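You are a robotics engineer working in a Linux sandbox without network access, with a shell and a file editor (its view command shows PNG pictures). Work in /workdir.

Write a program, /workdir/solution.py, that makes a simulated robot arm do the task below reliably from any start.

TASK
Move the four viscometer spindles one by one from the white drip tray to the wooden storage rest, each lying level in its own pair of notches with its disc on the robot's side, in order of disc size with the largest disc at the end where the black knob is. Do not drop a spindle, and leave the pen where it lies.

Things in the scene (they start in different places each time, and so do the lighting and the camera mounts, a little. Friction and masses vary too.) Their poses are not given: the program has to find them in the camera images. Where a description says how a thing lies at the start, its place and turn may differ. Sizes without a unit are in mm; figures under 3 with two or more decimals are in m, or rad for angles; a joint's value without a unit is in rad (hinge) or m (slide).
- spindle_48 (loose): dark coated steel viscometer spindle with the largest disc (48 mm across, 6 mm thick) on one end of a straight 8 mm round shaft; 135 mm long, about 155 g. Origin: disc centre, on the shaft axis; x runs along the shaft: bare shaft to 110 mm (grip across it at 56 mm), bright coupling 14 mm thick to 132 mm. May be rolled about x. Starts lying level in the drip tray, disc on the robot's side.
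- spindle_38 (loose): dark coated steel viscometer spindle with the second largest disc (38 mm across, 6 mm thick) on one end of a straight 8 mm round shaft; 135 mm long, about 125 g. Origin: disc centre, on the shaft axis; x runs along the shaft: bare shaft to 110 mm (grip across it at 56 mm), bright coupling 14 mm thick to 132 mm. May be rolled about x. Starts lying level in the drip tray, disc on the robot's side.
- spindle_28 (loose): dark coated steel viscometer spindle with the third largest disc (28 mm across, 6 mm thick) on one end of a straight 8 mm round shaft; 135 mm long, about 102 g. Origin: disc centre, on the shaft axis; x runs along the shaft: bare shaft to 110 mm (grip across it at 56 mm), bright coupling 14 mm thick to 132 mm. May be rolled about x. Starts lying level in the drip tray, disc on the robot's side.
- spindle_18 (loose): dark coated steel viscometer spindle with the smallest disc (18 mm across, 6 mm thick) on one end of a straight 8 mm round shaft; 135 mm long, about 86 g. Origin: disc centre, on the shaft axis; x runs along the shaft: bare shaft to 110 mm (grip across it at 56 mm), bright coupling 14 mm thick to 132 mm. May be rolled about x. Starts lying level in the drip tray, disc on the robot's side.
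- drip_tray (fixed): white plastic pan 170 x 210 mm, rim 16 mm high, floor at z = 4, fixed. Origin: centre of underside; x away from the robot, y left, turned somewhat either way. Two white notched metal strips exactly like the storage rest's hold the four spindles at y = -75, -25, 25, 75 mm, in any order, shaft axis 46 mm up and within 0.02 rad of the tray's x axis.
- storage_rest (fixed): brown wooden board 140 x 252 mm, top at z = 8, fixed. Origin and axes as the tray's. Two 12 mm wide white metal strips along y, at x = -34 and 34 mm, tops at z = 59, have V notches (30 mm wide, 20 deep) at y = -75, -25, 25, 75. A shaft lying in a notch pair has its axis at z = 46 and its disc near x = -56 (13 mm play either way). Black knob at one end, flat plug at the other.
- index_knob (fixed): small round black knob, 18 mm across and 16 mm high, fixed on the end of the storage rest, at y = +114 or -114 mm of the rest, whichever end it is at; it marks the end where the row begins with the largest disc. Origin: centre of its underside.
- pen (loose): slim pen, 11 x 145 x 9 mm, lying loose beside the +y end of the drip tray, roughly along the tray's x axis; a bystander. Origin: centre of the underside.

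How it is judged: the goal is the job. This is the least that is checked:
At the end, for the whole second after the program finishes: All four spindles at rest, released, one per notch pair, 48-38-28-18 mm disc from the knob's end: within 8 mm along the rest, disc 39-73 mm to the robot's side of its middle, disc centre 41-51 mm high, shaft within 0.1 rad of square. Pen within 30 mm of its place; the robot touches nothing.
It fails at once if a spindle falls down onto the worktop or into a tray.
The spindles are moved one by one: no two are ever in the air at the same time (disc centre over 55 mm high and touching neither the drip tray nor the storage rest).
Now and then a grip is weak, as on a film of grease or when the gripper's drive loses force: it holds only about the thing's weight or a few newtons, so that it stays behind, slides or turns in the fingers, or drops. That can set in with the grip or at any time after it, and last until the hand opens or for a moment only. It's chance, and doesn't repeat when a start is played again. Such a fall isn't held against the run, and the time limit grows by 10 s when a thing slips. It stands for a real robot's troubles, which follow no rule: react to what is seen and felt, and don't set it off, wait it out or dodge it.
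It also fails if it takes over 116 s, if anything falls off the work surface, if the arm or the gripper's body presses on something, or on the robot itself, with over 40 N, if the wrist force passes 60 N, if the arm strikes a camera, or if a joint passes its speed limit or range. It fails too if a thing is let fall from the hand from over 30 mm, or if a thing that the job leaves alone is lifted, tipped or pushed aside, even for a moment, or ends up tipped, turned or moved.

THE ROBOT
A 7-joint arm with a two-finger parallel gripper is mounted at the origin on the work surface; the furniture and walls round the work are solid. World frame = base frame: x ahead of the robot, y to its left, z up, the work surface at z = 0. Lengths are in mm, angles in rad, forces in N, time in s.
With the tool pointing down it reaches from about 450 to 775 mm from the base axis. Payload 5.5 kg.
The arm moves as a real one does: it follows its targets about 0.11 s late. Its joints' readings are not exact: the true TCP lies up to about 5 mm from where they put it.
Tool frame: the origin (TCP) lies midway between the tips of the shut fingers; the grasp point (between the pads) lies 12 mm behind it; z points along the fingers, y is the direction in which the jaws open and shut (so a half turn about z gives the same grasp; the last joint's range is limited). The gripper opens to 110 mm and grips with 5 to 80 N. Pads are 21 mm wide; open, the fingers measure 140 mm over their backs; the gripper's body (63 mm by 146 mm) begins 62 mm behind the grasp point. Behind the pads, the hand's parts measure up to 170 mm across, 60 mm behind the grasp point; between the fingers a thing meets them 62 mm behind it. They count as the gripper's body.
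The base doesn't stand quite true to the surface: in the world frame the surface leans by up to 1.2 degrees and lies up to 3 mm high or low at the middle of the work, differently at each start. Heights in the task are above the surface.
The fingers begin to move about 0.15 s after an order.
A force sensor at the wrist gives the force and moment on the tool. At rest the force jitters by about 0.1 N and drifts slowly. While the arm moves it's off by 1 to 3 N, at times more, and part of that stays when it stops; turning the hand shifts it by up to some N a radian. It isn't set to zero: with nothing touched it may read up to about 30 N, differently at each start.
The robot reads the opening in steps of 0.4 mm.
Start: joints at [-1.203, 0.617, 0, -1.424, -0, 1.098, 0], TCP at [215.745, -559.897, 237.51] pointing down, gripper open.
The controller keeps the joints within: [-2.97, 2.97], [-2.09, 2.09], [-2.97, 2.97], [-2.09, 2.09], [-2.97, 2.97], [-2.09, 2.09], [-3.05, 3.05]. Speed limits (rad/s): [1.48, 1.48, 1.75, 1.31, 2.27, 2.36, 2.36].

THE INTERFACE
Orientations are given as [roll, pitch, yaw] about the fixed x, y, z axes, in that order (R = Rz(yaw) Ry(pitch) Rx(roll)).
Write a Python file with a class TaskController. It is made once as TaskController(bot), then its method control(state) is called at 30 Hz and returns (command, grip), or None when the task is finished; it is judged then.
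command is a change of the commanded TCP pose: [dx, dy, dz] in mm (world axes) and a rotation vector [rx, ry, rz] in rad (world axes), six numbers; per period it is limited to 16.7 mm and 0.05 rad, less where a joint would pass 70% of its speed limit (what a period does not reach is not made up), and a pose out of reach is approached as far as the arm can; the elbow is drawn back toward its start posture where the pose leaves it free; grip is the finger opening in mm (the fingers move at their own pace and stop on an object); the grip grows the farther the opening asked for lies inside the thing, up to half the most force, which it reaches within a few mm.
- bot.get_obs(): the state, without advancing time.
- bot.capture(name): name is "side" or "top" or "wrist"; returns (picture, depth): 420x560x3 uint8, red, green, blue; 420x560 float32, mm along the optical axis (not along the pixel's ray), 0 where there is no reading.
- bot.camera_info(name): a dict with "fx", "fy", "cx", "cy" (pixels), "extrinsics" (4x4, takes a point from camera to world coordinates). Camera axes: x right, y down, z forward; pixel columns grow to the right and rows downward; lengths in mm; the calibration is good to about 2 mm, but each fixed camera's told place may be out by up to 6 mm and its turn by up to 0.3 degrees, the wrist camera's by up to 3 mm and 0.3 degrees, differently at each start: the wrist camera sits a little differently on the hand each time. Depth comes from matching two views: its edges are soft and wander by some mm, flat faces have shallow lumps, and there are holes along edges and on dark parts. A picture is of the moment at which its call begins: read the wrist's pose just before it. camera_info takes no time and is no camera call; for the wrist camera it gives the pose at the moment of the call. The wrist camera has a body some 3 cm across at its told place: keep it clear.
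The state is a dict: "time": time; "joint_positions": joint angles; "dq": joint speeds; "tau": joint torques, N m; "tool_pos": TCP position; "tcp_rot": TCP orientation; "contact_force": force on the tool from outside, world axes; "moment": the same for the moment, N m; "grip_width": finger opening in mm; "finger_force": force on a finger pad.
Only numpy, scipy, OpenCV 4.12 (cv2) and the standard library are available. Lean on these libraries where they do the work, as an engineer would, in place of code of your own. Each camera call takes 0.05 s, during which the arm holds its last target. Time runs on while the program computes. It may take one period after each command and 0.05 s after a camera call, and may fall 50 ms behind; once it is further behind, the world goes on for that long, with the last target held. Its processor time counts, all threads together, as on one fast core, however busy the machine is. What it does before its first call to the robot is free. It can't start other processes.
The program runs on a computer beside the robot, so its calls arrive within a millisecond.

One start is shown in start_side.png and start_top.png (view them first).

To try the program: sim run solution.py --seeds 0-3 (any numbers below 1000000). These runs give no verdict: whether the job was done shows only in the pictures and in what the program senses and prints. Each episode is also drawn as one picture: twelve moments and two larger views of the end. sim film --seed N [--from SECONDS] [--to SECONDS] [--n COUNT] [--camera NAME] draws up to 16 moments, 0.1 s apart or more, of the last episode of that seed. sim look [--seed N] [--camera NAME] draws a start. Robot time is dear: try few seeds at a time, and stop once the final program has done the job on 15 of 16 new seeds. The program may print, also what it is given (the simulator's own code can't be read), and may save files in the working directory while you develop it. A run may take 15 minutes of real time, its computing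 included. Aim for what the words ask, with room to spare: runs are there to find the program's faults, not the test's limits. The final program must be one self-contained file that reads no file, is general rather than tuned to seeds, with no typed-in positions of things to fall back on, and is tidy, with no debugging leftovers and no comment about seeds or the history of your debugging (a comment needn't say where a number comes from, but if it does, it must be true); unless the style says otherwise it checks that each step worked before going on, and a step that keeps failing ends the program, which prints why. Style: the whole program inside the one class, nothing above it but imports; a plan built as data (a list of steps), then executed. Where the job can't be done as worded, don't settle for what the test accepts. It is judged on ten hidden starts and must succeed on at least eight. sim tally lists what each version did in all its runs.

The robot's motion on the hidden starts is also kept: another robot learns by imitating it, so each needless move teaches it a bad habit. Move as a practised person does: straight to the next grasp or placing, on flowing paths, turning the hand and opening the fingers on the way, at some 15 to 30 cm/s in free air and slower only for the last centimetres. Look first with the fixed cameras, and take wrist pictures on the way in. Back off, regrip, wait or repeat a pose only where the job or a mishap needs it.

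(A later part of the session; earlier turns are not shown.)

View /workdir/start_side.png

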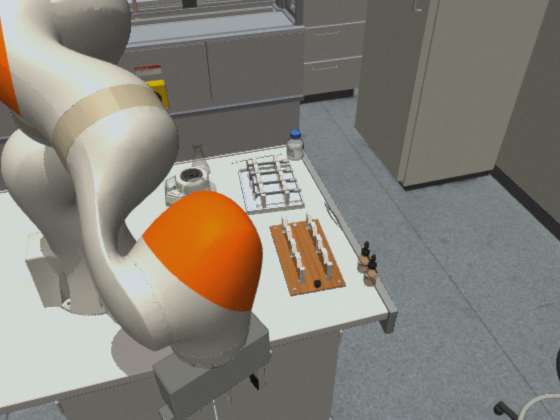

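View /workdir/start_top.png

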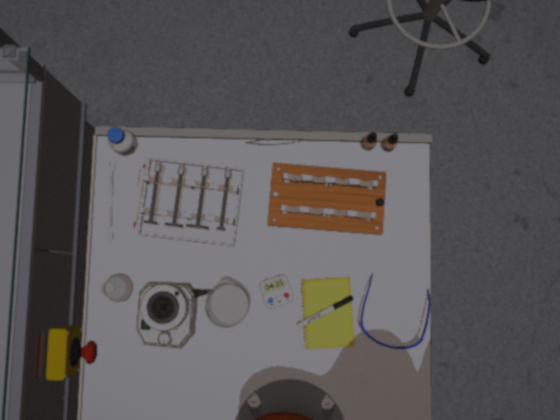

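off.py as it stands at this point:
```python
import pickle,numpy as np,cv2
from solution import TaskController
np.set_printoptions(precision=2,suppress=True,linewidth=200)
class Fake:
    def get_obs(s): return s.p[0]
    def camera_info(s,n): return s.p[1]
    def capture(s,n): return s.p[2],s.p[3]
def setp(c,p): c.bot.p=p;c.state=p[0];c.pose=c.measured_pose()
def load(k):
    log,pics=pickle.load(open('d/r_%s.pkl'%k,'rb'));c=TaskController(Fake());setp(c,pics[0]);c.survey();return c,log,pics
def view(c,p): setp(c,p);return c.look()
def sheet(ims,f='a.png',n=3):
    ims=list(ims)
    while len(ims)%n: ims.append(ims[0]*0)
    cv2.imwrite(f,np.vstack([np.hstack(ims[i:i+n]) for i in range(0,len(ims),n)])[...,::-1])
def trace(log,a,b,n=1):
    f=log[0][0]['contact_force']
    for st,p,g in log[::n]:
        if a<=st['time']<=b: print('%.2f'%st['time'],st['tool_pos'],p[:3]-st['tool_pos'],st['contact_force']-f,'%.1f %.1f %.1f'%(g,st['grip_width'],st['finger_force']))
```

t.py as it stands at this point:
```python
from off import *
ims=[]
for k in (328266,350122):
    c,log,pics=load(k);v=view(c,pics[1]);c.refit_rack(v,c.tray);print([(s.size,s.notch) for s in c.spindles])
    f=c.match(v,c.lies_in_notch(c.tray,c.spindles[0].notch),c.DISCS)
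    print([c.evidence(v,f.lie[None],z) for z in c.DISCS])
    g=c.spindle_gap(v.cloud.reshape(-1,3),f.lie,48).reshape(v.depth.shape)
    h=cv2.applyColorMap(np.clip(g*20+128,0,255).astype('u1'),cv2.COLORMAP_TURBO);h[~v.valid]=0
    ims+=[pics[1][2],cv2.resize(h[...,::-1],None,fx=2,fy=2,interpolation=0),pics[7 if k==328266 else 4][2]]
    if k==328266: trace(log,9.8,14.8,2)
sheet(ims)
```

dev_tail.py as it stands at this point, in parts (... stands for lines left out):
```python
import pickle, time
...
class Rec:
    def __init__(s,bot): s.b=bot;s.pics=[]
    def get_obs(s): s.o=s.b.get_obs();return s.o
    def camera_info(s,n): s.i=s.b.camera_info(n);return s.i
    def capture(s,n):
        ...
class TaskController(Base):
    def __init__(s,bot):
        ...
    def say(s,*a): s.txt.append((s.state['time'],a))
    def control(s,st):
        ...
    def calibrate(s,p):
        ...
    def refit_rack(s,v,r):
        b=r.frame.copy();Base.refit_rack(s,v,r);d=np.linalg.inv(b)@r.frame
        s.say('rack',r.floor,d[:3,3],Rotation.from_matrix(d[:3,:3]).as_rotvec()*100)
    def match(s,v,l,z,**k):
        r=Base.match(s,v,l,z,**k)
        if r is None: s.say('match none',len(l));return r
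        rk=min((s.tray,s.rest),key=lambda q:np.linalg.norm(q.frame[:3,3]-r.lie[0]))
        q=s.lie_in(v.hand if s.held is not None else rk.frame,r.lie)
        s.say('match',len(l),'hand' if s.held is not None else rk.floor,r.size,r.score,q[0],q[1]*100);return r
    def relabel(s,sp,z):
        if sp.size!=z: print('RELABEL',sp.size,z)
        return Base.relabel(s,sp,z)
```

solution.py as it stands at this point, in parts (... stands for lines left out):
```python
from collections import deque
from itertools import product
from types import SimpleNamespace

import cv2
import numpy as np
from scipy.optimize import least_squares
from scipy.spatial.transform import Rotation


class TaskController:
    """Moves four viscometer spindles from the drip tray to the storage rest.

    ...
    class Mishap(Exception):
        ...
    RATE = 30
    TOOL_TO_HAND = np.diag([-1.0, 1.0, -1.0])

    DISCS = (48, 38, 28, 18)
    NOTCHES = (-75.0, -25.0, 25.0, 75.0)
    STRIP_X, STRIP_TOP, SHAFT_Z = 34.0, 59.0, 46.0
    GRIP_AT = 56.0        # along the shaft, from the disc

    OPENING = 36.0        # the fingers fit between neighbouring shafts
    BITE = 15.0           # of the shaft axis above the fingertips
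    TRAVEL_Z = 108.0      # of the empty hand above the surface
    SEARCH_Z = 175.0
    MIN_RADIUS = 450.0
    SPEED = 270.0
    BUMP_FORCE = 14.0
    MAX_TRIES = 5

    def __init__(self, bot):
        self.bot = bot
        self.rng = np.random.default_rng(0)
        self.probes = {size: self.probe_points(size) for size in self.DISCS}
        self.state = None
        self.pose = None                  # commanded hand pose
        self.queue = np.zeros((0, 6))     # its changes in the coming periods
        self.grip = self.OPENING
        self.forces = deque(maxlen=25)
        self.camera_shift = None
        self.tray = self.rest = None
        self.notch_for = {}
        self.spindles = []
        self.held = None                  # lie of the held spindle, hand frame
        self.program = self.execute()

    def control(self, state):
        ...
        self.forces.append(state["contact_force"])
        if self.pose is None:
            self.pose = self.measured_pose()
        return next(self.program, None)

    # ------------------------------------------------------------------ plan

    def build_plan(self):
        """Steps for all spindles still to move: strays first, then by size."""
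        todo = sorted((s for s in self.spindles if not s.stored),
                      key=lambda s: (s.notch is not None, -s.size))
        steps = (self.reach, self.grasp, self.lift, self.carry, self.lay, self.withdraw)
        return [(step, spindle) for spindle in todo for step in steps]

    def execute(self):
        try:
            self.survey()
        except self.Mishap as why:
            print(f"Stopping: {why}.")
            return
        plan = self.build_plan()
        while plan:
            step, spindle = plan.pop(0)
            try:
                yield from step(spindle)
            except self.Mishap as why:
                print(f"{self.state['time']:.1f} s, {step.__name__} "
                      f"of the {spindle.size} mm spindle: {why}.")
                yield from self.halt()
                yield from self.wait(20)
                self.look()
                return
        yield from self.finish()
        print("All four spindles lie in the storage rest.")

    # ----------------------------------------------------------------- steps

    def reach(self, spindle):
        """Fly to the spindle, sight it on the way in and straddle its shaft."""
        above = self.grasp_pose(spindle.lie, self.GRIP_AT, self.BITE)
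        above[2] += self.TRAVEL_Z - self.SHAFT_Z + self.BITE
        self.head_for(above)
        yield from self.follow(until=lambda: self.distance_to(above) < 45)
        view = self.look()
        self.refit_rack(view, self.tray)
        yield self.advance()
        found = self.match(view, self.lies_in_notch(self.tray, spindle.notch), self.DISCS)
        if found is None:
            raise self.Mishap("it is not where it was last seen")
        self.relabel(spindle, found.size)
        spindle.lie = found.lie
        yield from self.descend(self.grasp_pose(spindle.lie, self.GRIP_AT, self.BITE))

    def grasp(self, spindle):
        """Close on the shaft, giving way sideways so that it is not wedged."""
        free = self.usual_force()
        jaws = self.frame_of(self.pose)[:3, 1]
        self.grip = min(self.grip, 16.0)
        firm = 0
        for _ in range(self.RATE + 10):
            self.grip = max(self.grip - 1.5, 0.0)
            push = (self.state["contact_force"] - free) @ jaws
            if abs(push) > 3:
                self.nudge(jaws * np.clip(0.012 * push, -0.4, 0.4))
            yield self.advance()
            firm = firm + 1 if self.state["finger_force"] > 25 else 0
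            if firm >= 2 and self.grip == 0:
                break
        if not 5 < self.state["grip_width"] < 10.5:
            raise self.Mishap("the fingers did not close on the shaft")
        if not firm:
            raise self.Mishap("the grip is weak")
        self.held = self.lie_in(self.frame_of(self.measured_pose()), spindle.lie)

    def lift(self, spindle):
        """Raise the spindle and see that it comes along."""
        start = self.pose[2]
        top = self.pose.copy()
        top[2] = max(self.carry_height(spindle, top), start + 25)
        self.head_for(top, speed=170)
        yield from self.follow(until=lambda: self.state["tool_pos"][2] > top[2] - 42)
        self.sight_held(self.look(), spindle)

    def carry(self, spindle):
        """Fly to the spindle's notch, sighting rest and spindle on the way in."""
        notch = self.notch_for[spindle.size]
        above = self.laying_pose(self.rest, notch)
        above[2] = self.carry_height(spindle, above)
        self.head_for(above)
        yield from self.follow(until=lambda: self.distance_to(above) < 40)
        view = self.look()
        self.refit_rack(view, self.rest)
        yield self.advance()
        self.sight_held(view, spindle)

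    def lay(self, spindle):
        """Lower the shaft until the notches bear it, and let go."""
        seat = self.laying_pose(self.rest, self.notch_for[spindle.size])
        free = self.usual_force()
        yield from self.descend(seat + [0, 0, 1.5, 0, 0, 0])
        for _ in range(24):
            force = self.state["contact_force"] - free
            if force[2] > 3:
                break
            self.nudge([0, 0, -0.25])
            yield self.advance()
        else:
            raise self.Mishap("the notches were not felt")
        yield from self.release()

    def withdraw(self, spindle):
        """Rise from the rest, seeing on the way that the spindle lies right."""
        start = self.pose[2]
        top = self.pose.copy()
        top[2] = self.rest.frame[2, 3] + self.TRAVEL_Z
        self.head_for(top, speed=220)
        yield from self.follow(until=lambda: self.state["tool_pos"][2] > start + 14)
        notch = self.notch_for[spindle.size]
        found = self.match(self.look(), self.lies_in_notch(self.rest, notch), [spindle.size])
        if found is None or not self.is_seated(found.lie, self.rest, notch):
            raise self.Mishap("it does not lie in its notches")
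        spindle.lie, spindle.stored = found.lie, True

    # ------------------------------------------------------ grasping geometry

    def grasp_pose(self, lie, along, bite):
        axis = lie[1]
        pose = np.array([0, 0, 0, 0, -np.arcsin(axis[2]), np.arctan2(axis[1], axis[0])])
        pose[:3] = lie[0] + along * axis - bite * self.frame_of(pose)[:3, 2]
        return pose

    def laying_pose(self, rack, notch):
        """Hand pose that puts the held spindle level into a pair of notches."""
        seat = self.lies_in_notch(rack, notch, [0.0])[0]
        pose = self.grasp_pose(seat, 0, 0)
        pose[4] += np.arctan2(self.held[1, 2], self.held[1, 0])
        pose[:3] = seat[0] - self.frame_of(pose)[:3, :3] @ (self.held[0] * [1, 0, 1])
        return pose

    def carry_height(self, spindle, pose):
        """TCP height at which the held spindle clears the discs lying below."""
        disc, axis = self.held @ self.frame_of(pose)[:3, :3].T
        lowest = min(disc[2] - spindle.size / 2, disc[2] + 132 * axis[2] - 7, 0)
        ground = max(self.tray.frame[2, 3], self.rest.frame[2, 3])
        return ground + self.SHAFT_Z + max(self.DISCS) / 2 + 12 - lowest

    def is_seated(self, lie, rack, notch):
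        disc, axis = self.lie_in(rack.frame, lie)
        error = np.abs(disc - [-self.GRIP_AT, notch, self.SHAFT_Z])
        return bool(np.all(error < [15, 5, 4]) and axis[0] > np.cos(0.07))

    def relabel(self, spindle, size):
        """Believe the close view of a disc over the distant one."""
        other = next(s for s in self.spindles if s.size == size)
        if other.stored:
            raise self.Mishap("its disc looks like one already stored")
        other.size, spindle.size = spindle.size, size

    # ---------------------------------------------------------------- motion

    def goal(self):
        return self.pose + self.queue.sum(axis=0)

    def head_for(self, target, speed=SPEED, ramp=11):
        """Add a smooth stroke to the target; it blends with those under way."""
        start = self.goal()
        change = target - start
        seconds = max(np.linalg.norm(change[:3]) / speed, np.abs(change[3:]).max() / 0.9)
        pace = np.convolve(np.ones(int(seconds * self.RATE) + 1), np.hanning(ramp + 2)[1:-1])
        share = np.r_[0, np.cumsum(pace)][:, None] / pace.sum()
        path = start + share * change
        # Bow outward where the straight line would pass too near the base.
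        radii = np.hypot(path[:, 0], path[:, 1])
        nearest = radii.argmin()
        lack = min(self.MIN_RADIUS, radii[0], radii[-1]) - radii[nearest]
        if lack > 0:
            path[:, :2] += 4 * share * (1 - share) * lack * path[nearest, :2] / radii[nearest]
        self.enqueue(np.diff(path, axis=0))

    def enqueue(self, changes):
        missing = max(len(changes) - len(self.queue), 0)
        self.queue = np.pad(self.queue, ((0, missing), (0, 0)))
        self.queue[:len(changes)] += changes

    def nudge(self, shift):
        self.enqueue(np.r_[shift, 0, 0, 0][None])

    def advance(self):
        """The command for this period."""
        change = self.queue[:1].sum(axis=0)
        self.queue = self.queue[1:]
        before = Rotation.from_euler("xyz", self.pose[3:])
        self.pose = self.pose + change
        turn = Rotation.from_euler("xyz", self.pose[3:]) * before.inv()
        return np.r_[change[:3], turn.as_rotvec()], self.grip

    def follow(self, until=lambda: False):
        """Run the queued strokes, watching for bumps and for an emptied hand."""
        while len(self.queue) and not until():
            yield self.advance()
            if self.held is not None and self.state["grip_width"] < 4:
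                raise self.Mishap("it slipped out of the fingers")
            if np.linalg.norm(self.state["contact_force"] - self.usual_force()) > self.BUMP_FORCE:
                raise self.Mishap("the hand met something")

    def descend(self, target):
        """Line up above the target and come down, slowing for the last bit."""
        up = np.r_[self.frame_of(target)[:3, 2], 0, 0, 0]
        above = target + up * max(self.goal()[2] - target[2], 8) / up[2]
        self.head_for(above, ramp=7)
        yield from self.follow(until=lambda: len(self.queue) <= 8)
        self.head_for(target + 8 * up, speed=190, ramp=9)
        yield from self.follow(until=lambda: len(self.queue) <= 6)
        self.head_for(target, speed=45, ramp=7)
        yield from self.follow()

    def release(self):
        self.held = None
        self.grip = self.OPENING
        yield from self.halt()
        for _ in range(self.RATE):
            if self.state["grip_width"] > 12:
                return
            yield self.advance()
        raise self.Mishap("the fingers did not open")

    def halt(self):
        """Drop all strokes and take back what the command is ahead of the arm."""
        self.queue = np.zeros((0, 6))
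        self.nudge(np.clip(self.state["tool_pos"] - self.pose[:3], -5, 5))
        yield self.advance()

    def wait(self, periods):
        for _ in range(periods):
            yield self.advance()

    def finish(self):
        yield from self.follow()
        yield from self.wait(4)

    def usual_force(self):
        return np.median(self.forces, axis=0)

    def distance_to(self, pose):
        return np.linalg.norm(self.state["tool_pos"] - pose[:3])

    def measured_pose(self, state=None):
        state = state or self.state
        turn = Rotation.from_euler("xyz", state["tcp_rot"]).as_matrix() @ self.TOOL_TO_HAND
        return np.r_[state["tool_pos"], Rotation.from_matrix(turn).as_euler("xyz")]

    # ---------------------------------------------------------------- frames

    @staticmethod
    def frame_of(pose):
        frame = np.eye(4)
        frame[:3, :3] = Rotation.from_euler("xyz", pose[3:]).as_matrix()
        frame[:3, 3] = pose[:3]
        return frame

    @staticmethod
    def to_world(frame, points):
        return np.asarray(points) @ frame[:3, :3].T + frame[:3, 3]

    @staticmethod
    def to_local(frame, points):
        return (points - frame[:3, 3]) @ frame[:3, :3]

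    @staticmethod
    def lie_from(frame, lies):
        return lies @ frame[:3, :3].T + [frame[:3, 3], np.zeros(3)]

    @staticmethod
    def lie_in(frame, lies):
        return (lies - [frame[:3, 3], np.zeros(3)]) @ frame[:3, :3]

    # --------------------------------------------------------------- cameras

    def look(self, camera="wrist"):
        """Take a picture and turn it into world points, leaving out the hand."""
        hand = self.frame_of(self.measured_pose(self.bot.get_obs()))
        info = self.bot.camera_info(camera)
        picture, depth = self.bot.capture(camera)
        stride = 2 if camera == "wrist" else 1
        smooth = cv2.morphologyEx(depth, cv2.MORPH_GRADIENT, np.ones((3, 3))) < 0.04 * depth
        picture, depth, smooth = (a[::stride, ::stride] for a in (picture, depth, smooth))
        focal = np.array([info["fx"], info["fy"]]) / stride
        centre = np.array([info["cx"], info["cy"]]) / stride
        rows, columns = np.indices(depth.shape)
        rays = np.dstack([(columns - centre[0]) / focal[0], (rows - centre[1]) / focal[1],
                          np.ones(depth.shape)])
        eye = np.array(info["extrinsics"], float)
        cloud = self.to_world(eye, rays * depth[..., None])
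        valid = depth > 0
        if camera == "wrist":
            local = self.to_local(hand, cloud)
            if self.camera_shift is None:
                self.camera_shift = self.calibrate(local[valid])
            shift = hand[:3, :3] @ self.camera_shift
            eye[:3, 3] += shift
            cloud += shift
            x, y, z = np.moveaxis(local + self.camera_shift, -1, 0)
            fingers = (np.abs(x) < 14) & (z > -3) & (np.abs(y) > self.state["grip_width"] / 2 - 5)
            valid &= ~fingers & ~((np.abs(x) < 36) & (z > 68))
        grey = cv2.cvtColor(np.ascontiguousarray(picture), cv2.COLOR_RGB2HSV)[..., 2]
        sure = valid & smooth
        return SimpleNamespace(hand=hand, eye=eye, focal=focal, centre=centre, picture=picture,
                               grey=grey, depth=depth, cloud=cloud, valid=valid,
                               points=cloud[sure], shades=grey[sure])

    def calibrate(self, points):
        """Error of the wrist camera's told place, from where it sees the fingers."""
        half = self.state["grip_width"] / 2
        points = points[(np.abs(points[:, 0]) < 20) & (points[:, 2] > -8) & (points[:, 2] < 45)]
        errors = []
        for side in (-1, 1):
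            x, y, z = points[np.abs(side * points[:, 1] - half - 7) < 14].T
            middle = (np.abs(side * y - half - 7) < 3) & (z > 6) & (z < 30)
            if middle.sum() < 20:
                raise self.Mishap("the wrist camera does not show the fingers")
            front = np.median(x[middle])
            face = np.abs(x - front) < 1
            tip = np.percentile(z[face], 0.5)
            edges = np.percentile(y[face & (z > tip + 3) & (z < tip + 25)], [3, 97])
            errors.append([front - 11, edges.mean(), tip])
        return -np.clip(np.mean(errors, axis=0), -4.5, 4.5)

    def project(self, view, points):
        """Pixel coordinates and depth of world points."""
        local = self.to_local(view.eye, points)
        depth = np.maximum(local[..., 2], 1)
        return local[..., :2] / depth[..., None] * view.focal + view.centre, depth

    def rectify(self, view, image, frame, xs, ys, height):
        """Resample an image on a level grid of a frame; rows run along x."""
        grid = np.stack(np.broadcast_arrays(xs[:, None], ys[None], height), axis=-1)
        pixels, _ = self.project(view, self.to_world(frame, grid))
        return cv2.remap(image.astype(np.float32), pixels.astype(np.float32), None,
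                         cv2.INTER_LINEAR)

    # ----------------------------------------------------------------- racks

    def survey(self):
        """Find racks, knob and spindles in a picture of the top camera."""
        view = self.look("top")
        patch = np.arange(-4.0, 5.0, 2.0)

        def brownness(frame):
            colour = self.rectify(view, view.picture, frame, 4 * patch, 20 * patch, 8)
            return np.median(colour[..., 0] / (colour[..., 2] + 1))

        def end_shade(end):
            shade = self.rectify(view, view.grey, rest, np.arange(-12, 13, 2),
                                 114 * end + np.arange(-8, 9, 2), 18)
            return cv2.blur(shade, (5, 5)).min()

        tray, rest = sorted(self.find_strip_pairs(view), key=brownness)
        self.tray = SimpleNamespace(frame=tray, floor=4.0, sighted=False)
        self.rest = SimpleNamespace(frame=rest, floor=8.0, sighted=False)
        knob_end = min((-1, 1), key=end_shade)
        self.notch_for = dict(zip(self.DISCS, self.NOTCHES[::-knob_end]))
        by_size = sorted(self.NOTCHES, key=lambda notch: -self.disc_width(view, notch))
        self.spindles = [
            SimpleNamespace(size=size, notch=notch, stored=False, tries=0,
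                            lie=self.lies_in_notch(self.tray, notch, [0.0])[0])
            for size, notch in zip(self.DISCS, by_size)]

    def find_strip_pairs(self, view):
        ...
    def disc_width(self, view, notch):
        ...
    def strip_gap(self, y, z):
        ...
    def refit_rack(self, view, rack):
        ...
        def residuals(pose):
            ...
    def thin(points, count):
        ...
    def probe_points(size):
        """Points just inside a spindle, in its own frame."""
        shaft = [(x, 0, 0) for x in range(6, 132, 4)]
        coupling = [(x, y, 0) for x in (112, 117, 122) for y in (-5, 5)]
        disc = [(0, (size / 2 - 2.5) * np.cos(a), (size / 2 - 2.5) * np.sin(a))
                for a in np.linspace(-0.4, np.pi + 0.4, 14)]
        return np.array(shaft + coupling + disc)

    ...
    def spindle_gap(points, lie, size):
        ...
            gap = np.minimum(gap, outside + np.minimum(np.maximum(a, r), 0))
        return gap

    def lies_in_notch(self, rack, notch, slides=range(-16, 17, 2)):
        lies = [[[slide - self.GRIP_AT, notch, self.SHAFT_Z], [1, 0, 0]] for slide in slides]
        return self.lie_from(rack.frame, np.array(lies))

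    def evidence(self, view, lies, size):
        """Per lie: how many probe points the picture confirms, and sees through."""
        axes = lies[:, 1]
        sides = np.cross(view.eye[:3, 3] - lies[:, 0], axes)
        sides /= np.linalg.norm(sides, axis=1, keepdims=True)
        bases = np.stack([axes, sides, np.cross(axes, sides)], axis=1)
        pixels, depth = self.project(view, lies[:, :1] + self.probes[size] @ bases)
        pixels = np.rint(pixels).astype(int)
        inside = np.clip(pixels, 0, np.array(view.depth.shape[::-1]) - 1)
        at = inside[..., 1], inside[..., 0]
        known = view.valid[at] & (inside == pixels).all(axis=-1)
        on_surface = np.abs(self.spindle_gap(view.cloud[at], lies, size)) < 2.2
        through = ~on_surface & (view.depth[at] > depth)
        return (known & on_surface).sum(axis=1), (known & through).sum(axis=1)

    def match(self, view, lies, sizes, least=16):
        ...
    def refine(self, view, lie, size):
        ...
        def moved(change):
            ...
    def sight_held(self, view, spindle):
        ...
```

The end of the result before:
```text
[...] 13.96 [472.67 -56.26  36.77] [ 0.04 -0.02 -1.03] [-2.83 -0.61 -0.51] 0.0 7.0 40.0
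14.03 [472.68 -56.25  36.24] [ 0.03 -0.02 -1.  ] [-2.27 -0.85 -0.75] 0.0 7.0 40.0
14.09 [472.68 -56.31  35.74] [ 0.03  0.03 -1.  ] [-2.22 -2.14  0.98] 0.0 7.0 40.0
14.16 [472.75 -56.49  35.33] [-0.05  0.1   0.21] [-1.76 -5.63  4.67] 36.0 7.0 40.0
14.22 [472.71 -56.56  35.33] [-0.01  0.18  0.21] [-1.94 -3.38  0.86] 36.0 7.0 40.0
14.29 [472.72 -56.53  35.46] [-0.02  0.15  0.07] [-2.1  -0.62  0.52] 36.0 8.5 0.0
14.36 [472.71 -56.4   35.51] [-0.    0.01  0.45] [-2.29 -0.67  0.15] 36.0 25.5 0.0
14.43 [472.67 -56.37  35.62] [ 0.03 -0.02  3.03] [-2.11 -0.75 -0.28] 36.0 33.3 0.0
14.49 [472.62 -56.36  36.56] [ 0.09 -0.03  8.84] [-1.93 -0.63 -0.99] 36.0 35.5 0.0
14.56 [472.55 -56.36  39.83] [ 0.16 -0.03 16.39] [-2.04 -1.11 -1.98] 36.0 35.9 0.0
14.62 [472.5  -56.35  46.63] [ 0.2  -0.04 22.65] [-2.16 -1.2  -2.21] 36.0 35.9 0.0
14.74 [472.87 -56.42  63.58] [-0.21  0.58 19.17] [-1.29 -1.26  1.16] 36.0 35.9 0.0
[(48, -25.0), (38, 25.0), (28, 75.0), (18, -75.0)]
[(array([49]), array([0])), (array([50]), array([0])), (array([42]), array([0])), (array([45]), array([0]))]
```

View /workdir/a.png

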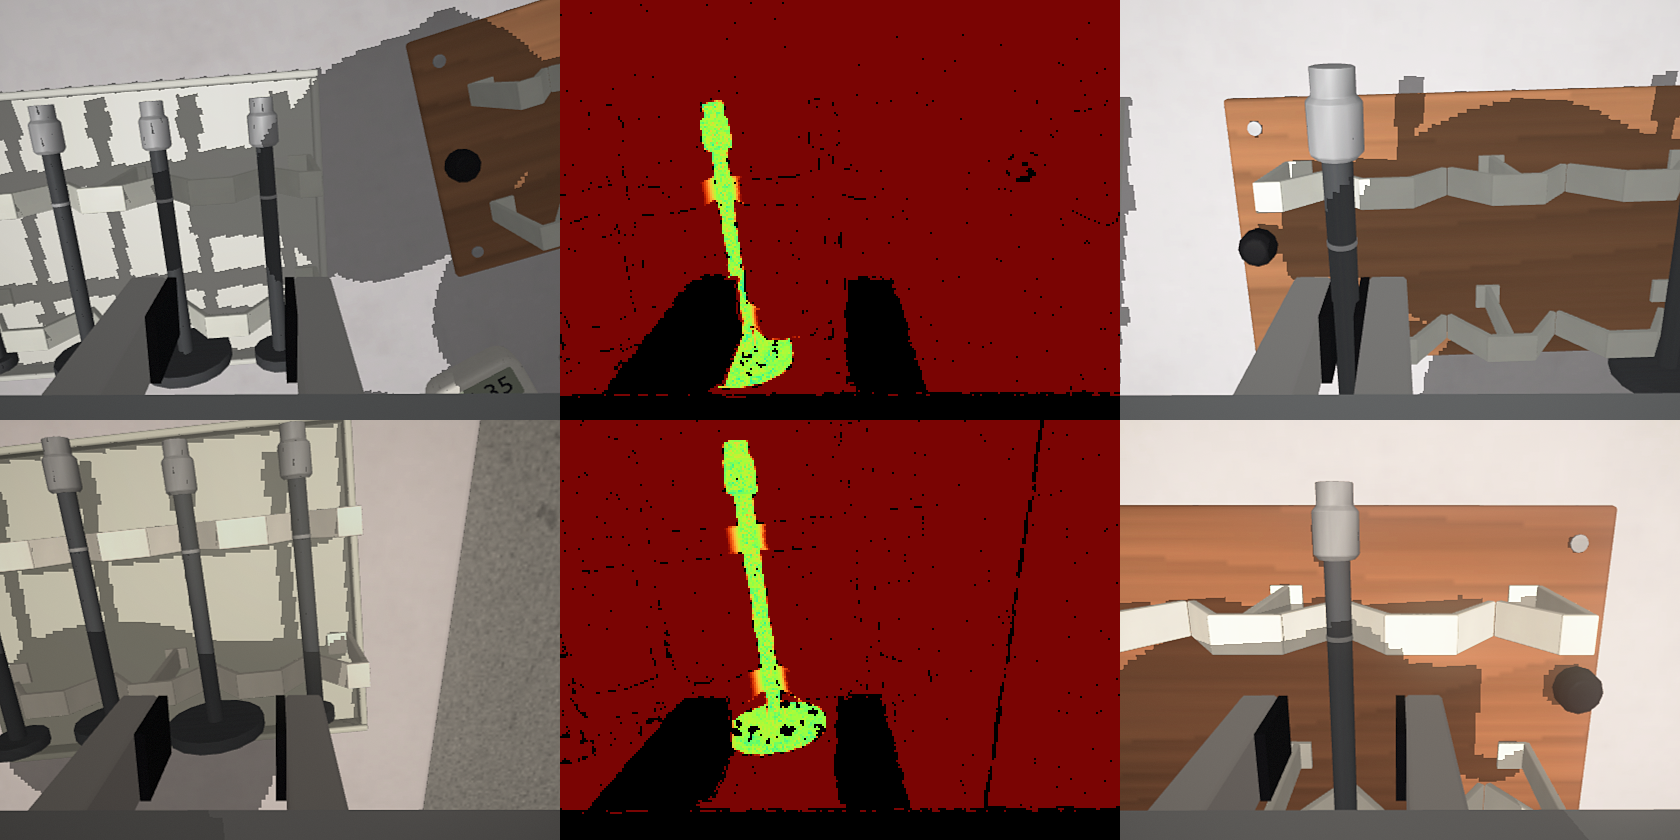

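```bash
cd /workdir; cat solution.py dev_tail.py > dev.py; cat >> dev.py <<'E'
    def lift(s,sp):
        f0=s.log[-20][0]['contact_force']
        def pr(t): print(t,s.grip,'%.1f %.1f'%(s.state['grip_width'],s.state['finger_force']),s.state['tool_pos'][2].round(2),s.pose[[2,4]],s.state['contact_force']-f0)
        for g in (1,2,3,4,5,5.5,6,6.5,7,7.5,8):
            s.grip=g;yield from s.wait(9);pr('g')
        for g in (6,0):
            s.grip=g;yield from s.wait(10)
            for i in range(30):
                s.nudge([0,0,-.1]);yield s.advance()
                if i%3==0:pr('p')
                if s.state['contact_force'][2]-f0[2]>35:break
            s.grip=14;yield from s.wait(12)
        raise s.Mishap('end')
E
sim run dev.py --seeds 2
```

```text
seed 2: ran (12.64 s, 0.12 s of it while the program computed)
  peaks (forces smoothed over 0.04 s; joint_speed as a share of its limit): {'wrist_N': 41.93, 'joint_speed': 0.38}
  printed:
    RELABEL 48 18
    g 1 7.0 40.0 32.1 [32. -0.] [0.45 3.77 3.45]
    g 2 7.0 40.0 32.11 [32. -0.] [0.53 3.96 3.85]
    g 3 7.0 40.0 32.11 [32. -0.] [0.33 4.19 4.27]
    g 4 7.0 40.0 32.11 [32. -0.] [0.16 4.13 4.38]
    g 5 7.0 40.0 32.11 [32. -0.] [0.09 4.55 4.45]
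    g 5.5 7.0 40.0 32.11 [32. -0.] [-0.04  4.48  4.63]
    g 6 7.0 40.0 32.12 [32. -0.] [0.15 4.59 4.53]
    g 6.5 7.0 29.3 32.14 [32. -0.] [0.22 4.77 4.9 ]
    g 7 7.4 17.9 32.12 [32. -0.] [-0.07  4.68  4.85]
    g 7.5 7.8 7.7 32.11 [32. -0.] [0.14 4.73 4.85]
    g 8 8.1 1.9 32.07 [32. -0.] [0.53 3.35 2.98]
    p 6 7.0 40.0 32.11 [31.9 -0. ] [0.33 4.68 3.51]
    p 6 7.0 40.0 31.99 [31.6 -0. ] [0.12 5.17 5.85]
    p 6 7.0 40.0 31.77 [31.3 -0. ] [0.25 6.22 7.94]
    p 6 7.0 40.0 31.57 [31. -0.] [-0.73  6.29 13.14]
    p 6 7.0 40.0 31.43 [30.7 -0. ] [-2.71  5.64 21.87]
    p 6 7.0 40.0 31.27 [30.4 -0. ] [-4.61  4.62 31.05]
    p 0 7.0 40.0 30.32 [30.1 -0. ] [0.48 4.54 4.4 ]
    p 0 7.0 40.0 30.24 [29.8 -0. ] [-0.26  5.08  6.81]
    p 0 7.0 40.0 30.03 [29.5 -0. ] [0.09 6.59 8.3 ]
    p 0 7.0 40.0 29.81 [29.2 -0. ] [-1.46  6.25 15.26]
    p 0 7.0 40.0 29.67 [28.9 -0. ] [-3.45  5.4  24.61]
    p 0 7.0 40.0 29.54 [28.6 -0. ] [-5.62  4.78 33.5 ]
    10.6 s, lift of the 18 mm spindle: end.
    d/r_308952
seed 2 drawn, picture: /workdir/pics/film_11_2.png
1 run
```

```bash
cd /workdir; cat > ed.py <<'E'
s=open('solution.py').read()
def between(a,b,new):
    global s
    i=s.index(a);j=s.index(b,i) if b else len(s);s=s[:i]+new+s[j:]
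def rep(a,b):
    global s
    assert s.count(a)==1,a
    s=s.replace(a,b)
def save(): open('solution.py','w').write(s)
E
cat > e1.py <<'E'
from ed import *
rep("from scipy.optimize","from scipy.interpolate import interp1d\nfrom scipy.optimize")
between("    OPENING = 36.0","    def __init__",'''    OPENING = 36.0        # the fingers fit between neighbouring shafts
    EASED = 7.1           # opening that holds the shaft with some 15 N
    LOOSE = 7.5           # opening that lets the shaft pivot in the pads
    BITE = 19.0           # height of the shaft axis above the fingertips
    HAND_LENGTH = 284.0   # TCP to wrist centre
    TRAVEL_Z = 108.0      # of the empty hand above the surface
    SEARCH_Z = 180.0
    MIN_RADIUS = 450.0    # of travel, from the base axis
    MIN_WRIST_RADIUS = 422.0
    SPEED = 260.0
    CARRY_SPEED = 220.0
    BUMP_FORCE = 12.0
    MAX_MISHAPS = 8       # per spindle

''')
rep("        self.notch_for = {}\n","        self.clutter = None               # points of the tall things around\n        self.notch_for = {}\n")
between("    def build_plan","    # ---------------------------------------------------------------- motion",'''    def build_plan(self):
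        """Steps for all spindles still to move: strays first, then by size."""
        def urgency(spindle):
            if spindle.notch is not None:
                return 2, -spindle.size
            return int(self.notch_is_blocked(spindle)), -self.shaft_point(spindle.lie)[2]

        todo = sorted((s for s in self.spindles if not s.stored), key=urgency)
        steps = (self.reach, self.grasp, self.lift, self.carry, self.lay, self.withdraw)
        return [(step, spindle) for spindle in todo for step in steps]

    def execute(self):
        try:
            self.survey()
        except self.Mishap as why:
            print(f"Stopping: {why}.")
            return
        plan = self.build_plan()
        while plan:
            step, spindle = plan.pop(0)
            try:
                yield from step(spindle)
            except self.Mishap as why:
                print(f"{self.state['time']:.1f} s, {step.__name__}, "
                      f"{spindle.size} mm spindle: {why}.")
                yield from self.brake()
                spindle.mishaps += 1
                if spindle.mishaps > self.MAX_MISHAPS:
                    print(f"Stopping: the {spindle.size} mm spindle keeps failing: {why}.")
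                    return
                plan = [(remedy, spindle) for remedy in self.remedies(step, spindle)]
            plan = plan or self.build_plan()
        yield from self.wait(len(self.queue) + 4)
        print("All four spindles lie in the storage rest.")

    def remedies(self, failed, spindle):
        """The steps that lead on from a failed one."""
        if failed == self.grasp and spindle.notch is not None and spindle.mishaps % 2:
            return [self.release]
        if self.held is None or self.state["grip_width"] < 4:
            return [self.release, self.search]
        view = self.look()
        try:
            self.sight_held(view, spindle)
        except self.Mishap:
            return [self.set_down, self.search]
        if abs(self.held_at() - self.GRIP_AT) > 26:
            return [self.set_down, self.search]
        lie = self.lie_from(view.hand, self.held)
        if self.is_seated(lie, self.rest, self.notch_for[spindle.size]):
            return [self.release, self.withdraw]
        if failed == self.lay:
            return [self.lay, self.withdraw]
        if failed in (self.lift, self.put_back) and spindle.notch is not None:
            seated = self.is_seated(lie, self.tray, spindle.notch)
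            return [self.release if seated else self.put_back]
        return [self.lift, self.carry, self.lay, self.withdraw]

    # ----------------------------------------------------------------- steps

    def reach(self, spindle):
        """Fly to the spindle, sight it on the way in and straddle its shaft."""
        above = self.upright_over(spindle.lie)
        in_tray = spindle.notch is not None
        astride = in_tray and np.linalg.norm(self.pose[:2] - above[:2]) < 12
        self.grip = self.OPENING
        if not astride:
            above[2] = max(above[2] + 62, self.ground() + self.TRAVEL_Z)
            self.head_for(above)
            yield from self.follow(until=lambda: in_tray and self.distance_to(above) < 50)
        view = yield from self.glance()
        if in_tray:
            if not astride:
                self.refit_rack(view, self.tray)
                yield self.advance()
            lie = self.identify(view, spindle)
        else:
            lie = self.find_stray(view, spindle)
            for _ in range(10):
                if lie is None or self.lies_apart(lie, spindle.lie) < 2.5:
                    break
                spindle.lie = lie         # it is still rolling
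                yield from self.wait(10)
                view = self.look()
                lie = self.find_stray(view, spindle)
        if lie is None:
            raise self.Mishap("it is not where it was last seen")
        spindle.lie = lie
        target, self.grip = self.choose_grasp(view, spindle)
        yield from self.descend(target)

    def grasp(self, spindle):
        """Close on the shaft, giving way sideways so that it is not wedged."""
        free = self.usual_force()
        self.grip = 15.0
        firm = 0
        for _ in range(22):
            self.grip = max(self.grip - 1.5, 0.0)
            self.give_way(free)
            yield self.advance()
            firm = firm + 1 if self.state["finger_force"] > 25 else 0
            if firm >= 2 and self.grip == 0:
                break
        if not 5 < self.state["grip_width"] < 10.5:
            raise self.Mishap("the fingers did not close on the shaft")
        if not firm:
            raise self.Mishap("the grip is weak")
        self.held = self.lie_in(self.frame_of(self.measured_pose()), spindle.lie) * [1, 0, 1]

    def lift(self, spindle):
        """Raise the spindle and see that it comes along."""
        gripped = self.held
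        top = self.pose.copy()
        top[2] = max(self.carry_height(spindle, top), top[2] + 10)
        self.head_for(top, speed=170)
        yield from self.follow(until=lambda: self.state["tool_pos"][2] > top[2] - 46)
        self.sight_held((yield from self.glance()), spindle)
        weak = self.state["finger_force"] < 15 or self.lies_apart(self.held, gripped) > 8
        if weak and spindle.notch is not None:
            raise self.Mishap("it is sliding in the fingers")
        spindle.notch = None

    def carry(self, spindle):
        """Fly to the spindle's notches, keeping an eye on it, and sight the rest."""
        if self.notch_is_blocked(spindle):
            raise self.Mishap("another spindle lies in its notches")
        above = self.laying_path(self.rest, self.notch_for[spindle.size])[0]
        above[2] = max(self.carry_height(spindle, above), self.goal()[2])
        self.head_for(above, speed=self.CARRY_SPEED)
        arriving = False
        while not arriving:
            due = len(self.queue) - 12
            arriving = due < 14
            yield from self.follow(until=lambda: len(self.queue) <= (8 if arriving else due))
            view = yield from self.glance()
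            self.sight_held(view, spindle)
            if self.carry_height(spindle, self.pose) > above[2] + 9:
                raise self.Mishap("it has sagged in the fingers")
        yield self.advance()
        self.refit_rack(view, self.rest)

    def lay(self, spindle):
        yield from self.seat(spindle, self.rest, self.notch_for[spindle.size])

    def withdraw(self, spindle):
        """Rise from the rest, seeing on the way that the spindles lie right."""
        start = self.pose[2]
        self.rise_to(self.TRAVEL_Z)
        yield from self.follow(until=lambda: self.state["tool_pos"][2] > start + 14)
        view = yield from self.glance()
        notch = self.notch_for[spindle.size]
        lie = self.match(view, self.lies_in_notch(self.rest, notch), spindle.size)
        if lie is None or not self.is_seated(lie, self.rest, notch):
            raise self.Mishap("it does not lie in its notches")
        spindle.lie, spindle.stored = lie, True
        if any(s.stored and self.has_gone(view, s) for s in self.spindles):
            raise self.Mishap("a neighbour has left its notches")

    # ------------------------------------------------------ steps for mishaps

    def put_back(self, spindle):
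        yield from self.seat(spindle, self.tray, spindle.notch)

    def set_down(self, spindle):
        """Lower a badly held spindle until something bears it, and let go."""
        self.grip = self.EASED
        yield from self.feel_down(self.pose[2] - self.ground(), 30, self.usual_force())
        yield from self.release(spindle)

    def release(self, _spindle):
        self.held = None
        self.grip = max(self.grip, self.state["grip_width"] + 4, 20.0)
        for _ in range(self.RATE):
            yield self.advance()
            if self.state["grip_width"] > 12 and self.state["finger_force"] < 1:
                return
        raise self.Mishap("the fingers did not open")

    def search(self, spindle):
        """Look from above for a lost spindle and for any it has knocked."""
        self.rise_to(self.TRAVEL_Z + 15)
        yield from self.follow()
        self.grip = self.OPENING
        middle = (self.tray.frame[:2, 3] + self.rest.frame[:2, 3]) / 2
        spots = [self.pose[:2], self.rest.frame[:2, 3], middle + [70, 0], self.tray.frame[:2, 3]]
        outlooks = [np.r_[spot, self.ground() + self.SEARCH_Z, 0, 0, 0] for spot in spots]
        outlooks.append(np.r_[middle, self.ground() + self.SEARCH_Z, 0, 0.3, 0])
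        spindle.lie = None
        for outlook in [self.pose] + outlooks:
            self.head_for(outlook, ramp=7)
            yield from self.follow()
            view = self.look()
            for other in self.spindles:
                if other.lie is not None and self.has_gone(view, other):
                    other.lie = None
            for other in self.spindles:
                if other.lie is None:
                    self.record(other, self.find_stray(view, other))
            if all(other.lie is not None for other in self.spindles):
                return
        raise self.Mishap("a spindle is nowhere to be seen")

    def record(self, spindle, lie):
        """Note a spindle as stored, as lying in the tray or as a stray."""
        spindle.lie = lie
        if lie is not None:
            spindle.stored = self.is_seated(lie, self.rest, self.notch_for[spindle.size])
            spindle.notch = next((notch for notch in self.NOTCHES
                                  if self.is_seated(lie, self.tray, notch)), None)

    # ---------------------------------------------------- grasping and laying

    def upright_over(self, lie):
        """Upright hand pose at the middle of a shaft, jaws across it."""
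        point = self.shaft_point(lie)
        bearing = np.arctan2(point[1], point[0])
        twist = (np.arctan2(lie[1, 1], lie[1, 0]) - bearing + np.pi) % (2 * np.pi) - np.pi
        return np.r_[point, 0, 0, bearing + np.clip(twist, -2.98, 2.98)]

    def usable_pitch(self, pose, wanted):
        """As much of a wanted pitch as the arm can give at a pose."""
        heading = np.array([np.cos(pose[5]), np.sin(pose[5])])
        for pitch in np.linspace(np.clip(wanted, -0.5, 0.5), 0, 12):
            wrist = pose[:2] + self.HAND_LENGTH * np.sin(pitch) * heading
            if np.linalg.norm(wrist) > self.MIN_WRIST_RADIUS:
                break
        return pitch

    def choose_grasp(self, view, spindle):
        """Hand pose and opening nearest the usual grasp that touch nothing else."""
        lie = spindle.lie
        upright = self.upright_over(lie)
        points = np.r_[view.points[::2], self.clutter]
        offset = points - upright[:3]
        span = np.where(offset[:, 2] > 30, 130, 58)
        points = points[(np.hypot(offset[:, 0], offset[:, 1]) < span) & (offset[:, 2] > -38)]
        points = points[self.spindle_gap(points, lie, spindle.size) > 3]
        pitch = self.usable_pitch(upright, -np.arcsin(lie[1, 2]))
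        options = sorted(
            product((0, -7, 7, -14, 14, -21, 21), (self.BITE, 14, 10, 7.5, 6, 4.5, 3),
                    (self.OPENING, 24, 16), (1, 0)),
            key=lambda o: abs(o[0]) / 7 + 30 / o[1] + 40 / o[2] - 8 * abs(pitch) * o[3] - o[3])
        for slide, bite, opening, tilt in options:
            pose = upright + [0, 0, 0, 0, tilt * pitch, 0]
            pose[:3] += slide * lie[1] - bite * self.frame_of(pose)[:3, 2]
            x, y, z = self.to_local(self.frame_of(pose), points).T
            x, y = np.abs(x), np.abs(y)
            fingers = (x < 13) & (np.abs(y - opening / 2 - 7.5) < 9) & (z > -1.3)
            body = (x < 35) & (y < 88) & (z > 68)
            if np.count_nonzero(fingers | body) < 4:
                return pose, opening
        raise self.Mishap("there is no room for the fingers beside it")

    def held_at(self):
        """How far from the disc the pads hold the shaft."""
        return ([0, 0, 13] - self.held[0]) @ self.held[1]

    def laying_path(self, rack, notch):
        """Hand poses that bring the held spindle level into a pair of notches.

        That is one pose, unless the spindle has turned in the fingers further
        than the hand can tilt. Then its low end goes into its notch first and
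        the hand swings the rest down about that notch's outer edge.
        """
        along = self.held_at()
        in_hand = self.shaft_point(self.held, along) * [1, 0, 1]
        slide = np.clip(self.GRIP_AT - along, -8, 8)
        seat = self.lies_in_notch(rack, notch, [slide])[0]
        pose = self.upright_over(seat)
        turn = np.arctan2(self.held[1, 2], self.held[1, 0]) - np.arcsin(seat[1, 2])
        pitch = self.usable_pitch(pose, turn)
        if abs(turn - pitch) < 0.12:
            pose[4] = pitch
            points = [self.shaft_point(seat, along) + [0, 0, 40 * abs(turn - pitch)]]
        else:
            edge = -np.sign(turn) * (self.STRIP_X + 6)
            lever = along + slide - self.GRIP_AT - edge + 3 * np.sign(turn)
            angles = np.linspace(turn, 0.06 * np.sign(turn), int(abs(turn) / 0.03) + 2)
            sin, cos = np.sin(angles), np.cos(angles)
            proud = 4 * np.hypot(15, 20 * cos) / 15   # shaft axis over the notch's root
            points = self.to_world(rack.frame, np.c_[
                edge + lever * cos - proud * sin, np.full(len(angles), notch),
                self.STRIP_TOP - 20 + lever * sin + proud * cos])
        offset = self.frame_of(pose)[:3, :3] @ in_hand
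        return np.array([np.r_[point - offset, pose[3:]] for point in points])

    def seat(self, spindle, rack, notch):
        """Lower the shaft until the notches bear it, and let go.

        The grip is eased meanwhile, so that an early touch cannot press hard.
        """
        free = self.usual_force()
        self.grip = self.EASED
        path = self.laying_path(rack, notch)
        yield from self.descend(path[0] + [0, 0, 1.2, 0, 0, 0])
        if len(path) > 1:
            self.grip = self.LOOSE
            self.enqueue(np.diff(path, axis=0))
            yield from self.follow()
        elif not (yield from self.feel_down(5, 7.5, free)):
            raise self.Mishap("the notches were not felt")
        yield from self.release(spindle)

    def feel_down(self, depth, speed, free):
        """Creep down until the load is borne; tells whether it was."""
        for _ in range(int(depth / speed * self.RATE)):
            if self.state["contact_force"][2] - free[2] > 3:
                self.recoil()
                return True
            self.nudge([0, 0, -speed / self.RATE])
            self.give_way(free)
            yield self.advance()
        return False

    def give_way(self, free):
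        """Yield to a force along the jaws."""
        jaws = self.frame_of(self.pose)[:3, 1]
        push = (self.state["contact_force"] - free) @ jaws
        if abs(push) > 3:
            self.nudge(jaws * np.clip(0.012 * push, -0.4, 0.4))

    def carry_height(self, spindle, pose):
        """TCP height at which the held spindle clears the discs lying below."""
        disc, axis = self.held @ self.frame_of(pose)[:3, :3].T
        lowest = min(disc[2] - spindle.size / 2, disc[2] + 132 * axis[2] - 7, 0)
        return self.ground() + self.SHAFT_Z + max(self.DISCS) / 2 + 12 - lowest

    def ground(self):
        return max(self.tray.frame[2, 3], self.rest.frame[2, 3])

    def is_seated(self, lie, rack, notch):
        disc, axis = self.lie_in(rack.frame, lie)
        error = np.abs(disc - [-self.GRIP_AT, notch, self.SHAFT_Z])
        return bool(np.all(error < [15, 5, 3.5]) and axis[0] > np.cos(0.06))

    def notch_is_blocked(self, spindle):
        """Whether another spindle lies where this one has to go."""
        for other in self.spindles:
            if other is not spindle:
                shaft = self.shaft_point(other.lie, np.arange(0, 133, 6)[:, None])
                x, y, z = self.to_local(self.rest.frame, shaft).T
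                if np.any((np.abs(x) < 75) & (np.abs(y - self.notch_for[spindle.size]) < 20)
                          & (z > 25)):
                    return True
        return False

''')
between("    def follow","    def descend",'''    def follow(self, until=lambda: False):
        """Run the queued strokes, watching for bumps and for an emptied hand."""
        while len(self.queue) and not until():
            heading = self.queue[0, :3]
            yield self.advance()
            if self.held is not None and self.state["grip_width"] < 4:
                raise self.Mishap("it slipped out of the fingers")
            force = self.state["contact_force"] - self.usual_force()
            if np.linalg.norm(force) > self.BUMP_FORCE and force @ heading < 0:
                self.recoil()
                yield from self.wait(len(self.queue))
                raise self.Mishap("the hand met something")

    def rise_to(self, height):
        """Start drawing the hand back along its fingers."""
        up = np.r_[self.frame_of(self.pose)[:3, 2], 0, 0, 0]
        climb = max(self.ground() + height - self.pose[2], 0)
        self.head_for(self.pose + up * climb / up[2], speed=200)

''')
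between("    def release(self):","    def usual_force",'''    def recoil(self):
        """Drop all strokes and take back what the command is ahead of the arm."""
        back = np.r_[self.state["tool_pos"] - self.pose[:3], 0, 0, 0]
        periods = int(np.linalg.norm(back) / 11) + 1
        self.queue = np.tile(back / periods, (periods, 1))

    def brake(self):
        """Come smoothly to rest, and note if the arm fell short of its commands."""
        self.queue = self.queue[:4] * np.linspace(0.8, 0.2, 4)[:len(self.queue), None]
        yield from self.wait(len(self.queue) + 8)
        error = self.measured_pose() - self.pose
        error[3:] = (error[3:] + np.pi) % (2 * np.pi) - np.pi
        if np.linalg.norm(error[:3]) > 1.5 or np.linalg.norm(error[3:]) > 0.015:
            self.pose = self.pose + error

    def wait(self, periods):
        for _ in range(periods):
            yield self.advance()

''')
rep('''    def look(self, camera''','''    def glance(self):
        """Take a wrist picture in passing, making up for the time that it holds the arm."""
        count = len(self.queue)
        if count:
            path = np.cumsum(np.r_[np.zeros((1, 6)), self.queue], axis=0)
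            times = np.r_[0, 1.5, 3, np.arange(4.5, count)]
            times = np.r_[times[times < count], count]
            self.queue = np.diff(interp1d(np.arange(count + 1), path, axis=0)(times), axis=0)
            yield self.advance()
        return self.look()

    def look(self, camera''')
rep("points=cloud[sure], shades=grey[sure])","sure=sure, points=cloud[sure])")
rep("        knob_end = min","        self.clutter = view.points[np.abs(view.points[:, 2] - self.ground() - 140) < 55][::3]\n        knob_end = min")
rep("tries=0","mishaps=0")
rep('''        """Points just inside a spindle, in its own frame."""''','''        """Points just inside a spindle, in its own frame; the disc's rim is at x = 0."""''')
rep("np.linspace(-0.4, np.pi + 0.4, 14)","np.linspace(0, 2 * np.pi, 20, endpoint=False)")
between("    def evidence",None,'''    def shaft_point(self, lie, along=GRIP_AT):
        return lie[0] + along * lie[1]

    def lies_apart(self, one, other):
        """The larger of the distances between two lies' discs and couplings."""
        return max(np.linalg.norm(self.shaft_point(one - other, end)) for end in (0, 120))

    def evidence(self, view, lies, size, rim_only=False):
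        """Per lie: how many probe points the picture confirms, and sees through."""
        probes = self.probes[size]
        if rim_only:
            probes = probes[probes[:, 0] == 0]
        axes = lies[:, 1]
        sides = np.cross(view.eye[:3, 3] - lies[:, 0], axes)
        sides /= np.linalg.norm(sides, axis=1, keepdims=True)
        bases = np.stack([axes, sides, np.cross(axes, sides)], axis=1)
        pixels, depth = self.project(view, lies[:, :1] + probes @ bases)
        pixels = np.rint(pixels).astype(int)
        inside = np.clip(pixels, 0, np.array(view.depth.shape[::-1]) - 1)
        at = inside[..., 1], inside[..., 0]
        known = view.valid[at] & (inside == pixels).all(axis=-1)
        on_surface = np.abs(self.spindle_gap(view.cloud[at], lies, size)) < 2.2
        through = ~on_surface & (view.depth[at] > depth)
        return (known & on_surface).sum(axis=1), (known & through).sum(axis=1)

    def match(self, view, lies, size, least=16):
        """The best of the guessed lies, refined; None if the picture denies it."""
        best = np.subtract(*self.evidence(view, lies, size)).argmax()
        lie = self.refine(view, lies[best], size)
        if self.lies_apart(lie, lies[best]) > 2:
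            lie = self.refine(view, lie, size)
        (confirmed,), (refuted,) = self.evidence(view, lie[None], size)
        return lie if confirmed >= least and refuted <= 0.15 * confirmed else None

    def refine(self, view, lie, size):
        """Fit a spindle to the points that lie near a guess."""
        middle = self.shaft_point(lie, 66)
        points = view.points[np.abs(view.points[:, 2] - middle[2]) < 70 * abs(lie[1, 2]) + 27]
        points = self.thin(points[self.spindle_gap(points, lie, size) < 3], 400)
        if len(points) < 30:
            return lie
        normals = np.linalg.svd(lie[1:])[2][1:]

        def moved(change):
            axis = lie[1] + change[3:] @ normals / 50
            axis /= np.linalg.norm(axis)
            return np.array([middle + change[:3] - 66 * axis, axis])

        fit = least_squares(lambda c: np.r_[self.spindle_gap(points, moved(c), size), 0.2 * c],
                            np.zeros(5), loss="cauchy", f_scale=0.8, ftol=1e-3, max_nfev=12)
        return moved(fit.x)

    def possible_sizes(self, view, lie):
        """The disc sizes that the picture allows, largest first."""
        sizes = []
        for size in self.DISCS:
            (confirmed,), (refuted,) = self.evidence(view, lie[None], size, rim_only=True)
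            if refuted <= 0.4 * confirmed + 1:
                sizes.append(size)
                if confirmed >= 6:
                    break
        return sizes

    def identify(self, view, spindle):
        """Lie of a spindle in the tray; a close view of its disc overrules the far one."""
        lie = self.match(view, self.lies_in_notch(self.tray, spindle.notch), min(self.DISCS))
        if lie is None:
            return None
        sizes = self.possible_sizes(view, lie)
        if spindle.size not in sizes:
            other = next((s for s in self.spindles if s.size in sizes and not s.stored), None)
            if other is None:
                raise self.Mishap("its disc is not one of those still to move")
            other.size, spindle.size = spindle.size, other.size
        return lie

    def has_gone(self, view, spindle):
        """Whether the picture shows a spindle's last known place empty."""
        (confirmed,), (refuted,) = self.evidence(view, spindle.lie[None], spindle.size)
        return refuted > 0.5 * confirmed + 4

    def sight_held(self, view, spindle):
        """Update how the spindle lies in the fingers."""
        lie = self.match(view, self.lie_from(view.hand, self.held[None]), spindle.size)
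        if lie is None:
            turn, bite, along = (a.ravel() for a in np.meshgrid(
                np.arange(-1.6, 1.6, 0.07), np.arange(1.0, 28.0, 4.0),
                self.held_at() + np.arange(-30.0, 31.0, 6.0)))
            axes = np.c_[np.cos(turn), np.zeros_like(turn), np.sin(turn)]
            ups = np.cross(axes, [0, 1, 0])
            discs = [0, 0, 13] + (bite[:, None] - 13) * ups - along[:, None] * axes
            lies = self.lie_from(view.hand, np.stack([discs, axes], axis=1))
            lie = self.match(view, lies, spindle.size, least=10)
        if lie is None:
            raise self.Mishap("it cannot be seen in the fingers")
        self.held = self.lie_in(view.hand, lie)

    def find_stray(self, view, spindle):
        """Lie of a spindle that may be anywhere in the picture, or None."""
        backdrop = cv2.morphologyEx(view.grey, cv2.MORPH_CLOSE, np.ones((21, 21)))
        points = view.cloud[view.sure & (view.grey < 0.7 * backdrop)]
        in_tray, on_rest = (self.to_local(r.frame, points) for r in (self.tray, self.rest))
        floor = np.select([np.all(np.abs(in_tray[:, :2]) < [85, 105], axis=1),
                           np.all(np.abs(on_rest[:, :2]) < [72, 128], axis=1)],
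                          [self.tray.floor, self.rest.floor])
        points = points[in_tray[:, 2] > floor + 5]
        for other in self.spindles:
            if other is not spindle and other.lie is not None:
                points = points[self.spindle_gap(points, other.lie, other.size) > 3.5]
        points = points[np.unique(points // 2.5, axis=0, return_index=True)[1]]
        for centre, axis in self.find_rods(points):
            ray = centre - view.eye[:3, 3]
            centre = centre + 3 * ray / np.linalg.norm(ray)
            lies = np.array([[centre - along * way * axis, way * axis]
                             for way in (-1, 1) for along in range(10, 100, 2)])
            lie = self.match(view, lies, spindle.size, least=27)
            if lie is not None and spindle.size in self.possible_sizes(view, lie):
                return lie
        return None

    def find_rods(self, points):
        """Yield centre and direction of straight runs of points (RANSAC)."""
        for _ in range(8):
            if len(points) < 30:
                return
            starts, ends = points[self.rng.integers(len(points), size=(2, 250))]
            axes = ends - starts + 1e-6
            axes /= np.linalg.norm(axes, axis=1, keepdims=True)
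            offsets = points - starts[:, None]
            along = np.einsum("ijk,ik->ij", offsets, axes)
            near = ((offsets ** 2).sum(axis=2) - along ** 2 < 4.5 ** 2) & (np.abs(along) < 100)
            inliers = near[near.sum(axis=1).argmax()]
            rod, points = points[inliers], points[~inliers]
            if len(rod) < 25:
                return
            line = cv2.fitLine(rod.astype(np.float32), cv2.DIST_HUBER, 0, 0.01, 0.01)
            axis, centre = line.astype(float).reshape(2, 3)
            if np.ptp(rod @ axis) > 50:
                yield centre, axis
''')
save()
t=open('dev_tail.py').read()
t=t[:t.index("    def match")]+'''    def match(s,v,l,z,**k):
        r=Base.match(s,v,l,z,**k)
        if r is None: s.say('pic',len(s.bot.pics)-1,'match none',len(l));return r
        rk=min((s.tray,s.rest),key=lambda q:np.linalg.norm(q.frame[:3,3]-r[0]))
        q=s.lie_in(v.hand if s.held is not None else rk.frame,r)
        s.say('pic',len(s.bot.pics)-1,'match',len(l),'hand' if s.held is not None else rk.floor,z,np.ravel(s.evidence(v,r[None],z)),q[0],q[1]*100);return r
    def identify(s,v,sp):
        z=sp.size;r=Base.identify(s,v,sp)
        if sp.size!=z: print('RELABEL',z,sp.size)
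        if r is not None: s.say('sizes',s.possible_sizes(v,r))
        return r
    def choose_grasp(s,v,sp):
        r=Base.choose_grasp(s,v,sp);s.say('grasp',*r,s.lie_in(s.frame_of(r[0]),sp.lie)[0]);return r
for _n in 'reach grasp lift carry lay withdraw put_back set_down search'.split():
    def _mk(n):
        def f(s,sp):
            s.say('==',n,sp.size);s.phase=(n,sp.size,s.state['time']);yield from getattr(Base,n)(s,sp)
        f.__name__=n;return f
    setattr(TaskController,_n,_mk(_n))
'''
open('dev_tail.py','w').write(t)
E
python3 e1.py; cat > t.py <<'E'
from off import *
import time,glob
for k in (328266,350122,308952):
    c,log,pics=load(k);t=time.time();v=view(c,pics[1]);t1=time.time();c.refit_rack(v,c.tray);print(t1-t,time.time()-t1)
    for s in c.spindles:
        l=c.match(v,c.lies_in_notch(c.tray,s.notch),18);s.lie=l
        print(s.size,None if l is None else c.possible_sizes(v,l))
    s=c.spindles[0];t=time.time();print(c.choose_grasp(v,s),time.time()-t);t=time.time();print(c.find_stray(v,s),s.lie,time.time()-t)
E
python3 t.py
```

```text
0.004699230194091797 0.0049571990966796875
48 [48]
38 [38, 28, 18]
28 [28]
18 None
(array([463.28, 190.73,  31.54,   0.  ,   0.  ,  -0.15]), 36.0) 0.0008766651153564453
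[[536.43 148.81  11.86]
 [  0.15   0.99   0.02]] [[407.95 199.23  50.59]
 [  0.99  -0.15  -0.  ]] 0.10293316841125488
0.004641294479370117 0.003987789154052734
48 [48]
38 [38, 28, 18]
28 [28]
18 [18]
(array([ 490.34, -165.66,   26.75,    0.  ,    0.02,    0.14]), 36.0) 0.0008492469787597656
[[ 434.91 -173.55   46.72]
 [   0.99    0.14   -0.02]] [[ 435.32 -173.62   46.92]
 [   0.99    0.14   -0.02]] 0.012116432189941406
0.0049591064453125 0.003242969512939453
48 [48]
38 [38]
28 None
18 [18]
(array([489.59, 165.2 ,  28.  ,   0.  ,  -0.  ,  -0.13]), 36.0) 0.0008103847503662109
[[434.01 172.98  46.75]
 [  0.99  -0.14   0.  ]] [[434.05 172.47  46.97]
 [  0.99  -0.13   0.  ]] 0.015108108520507812
```

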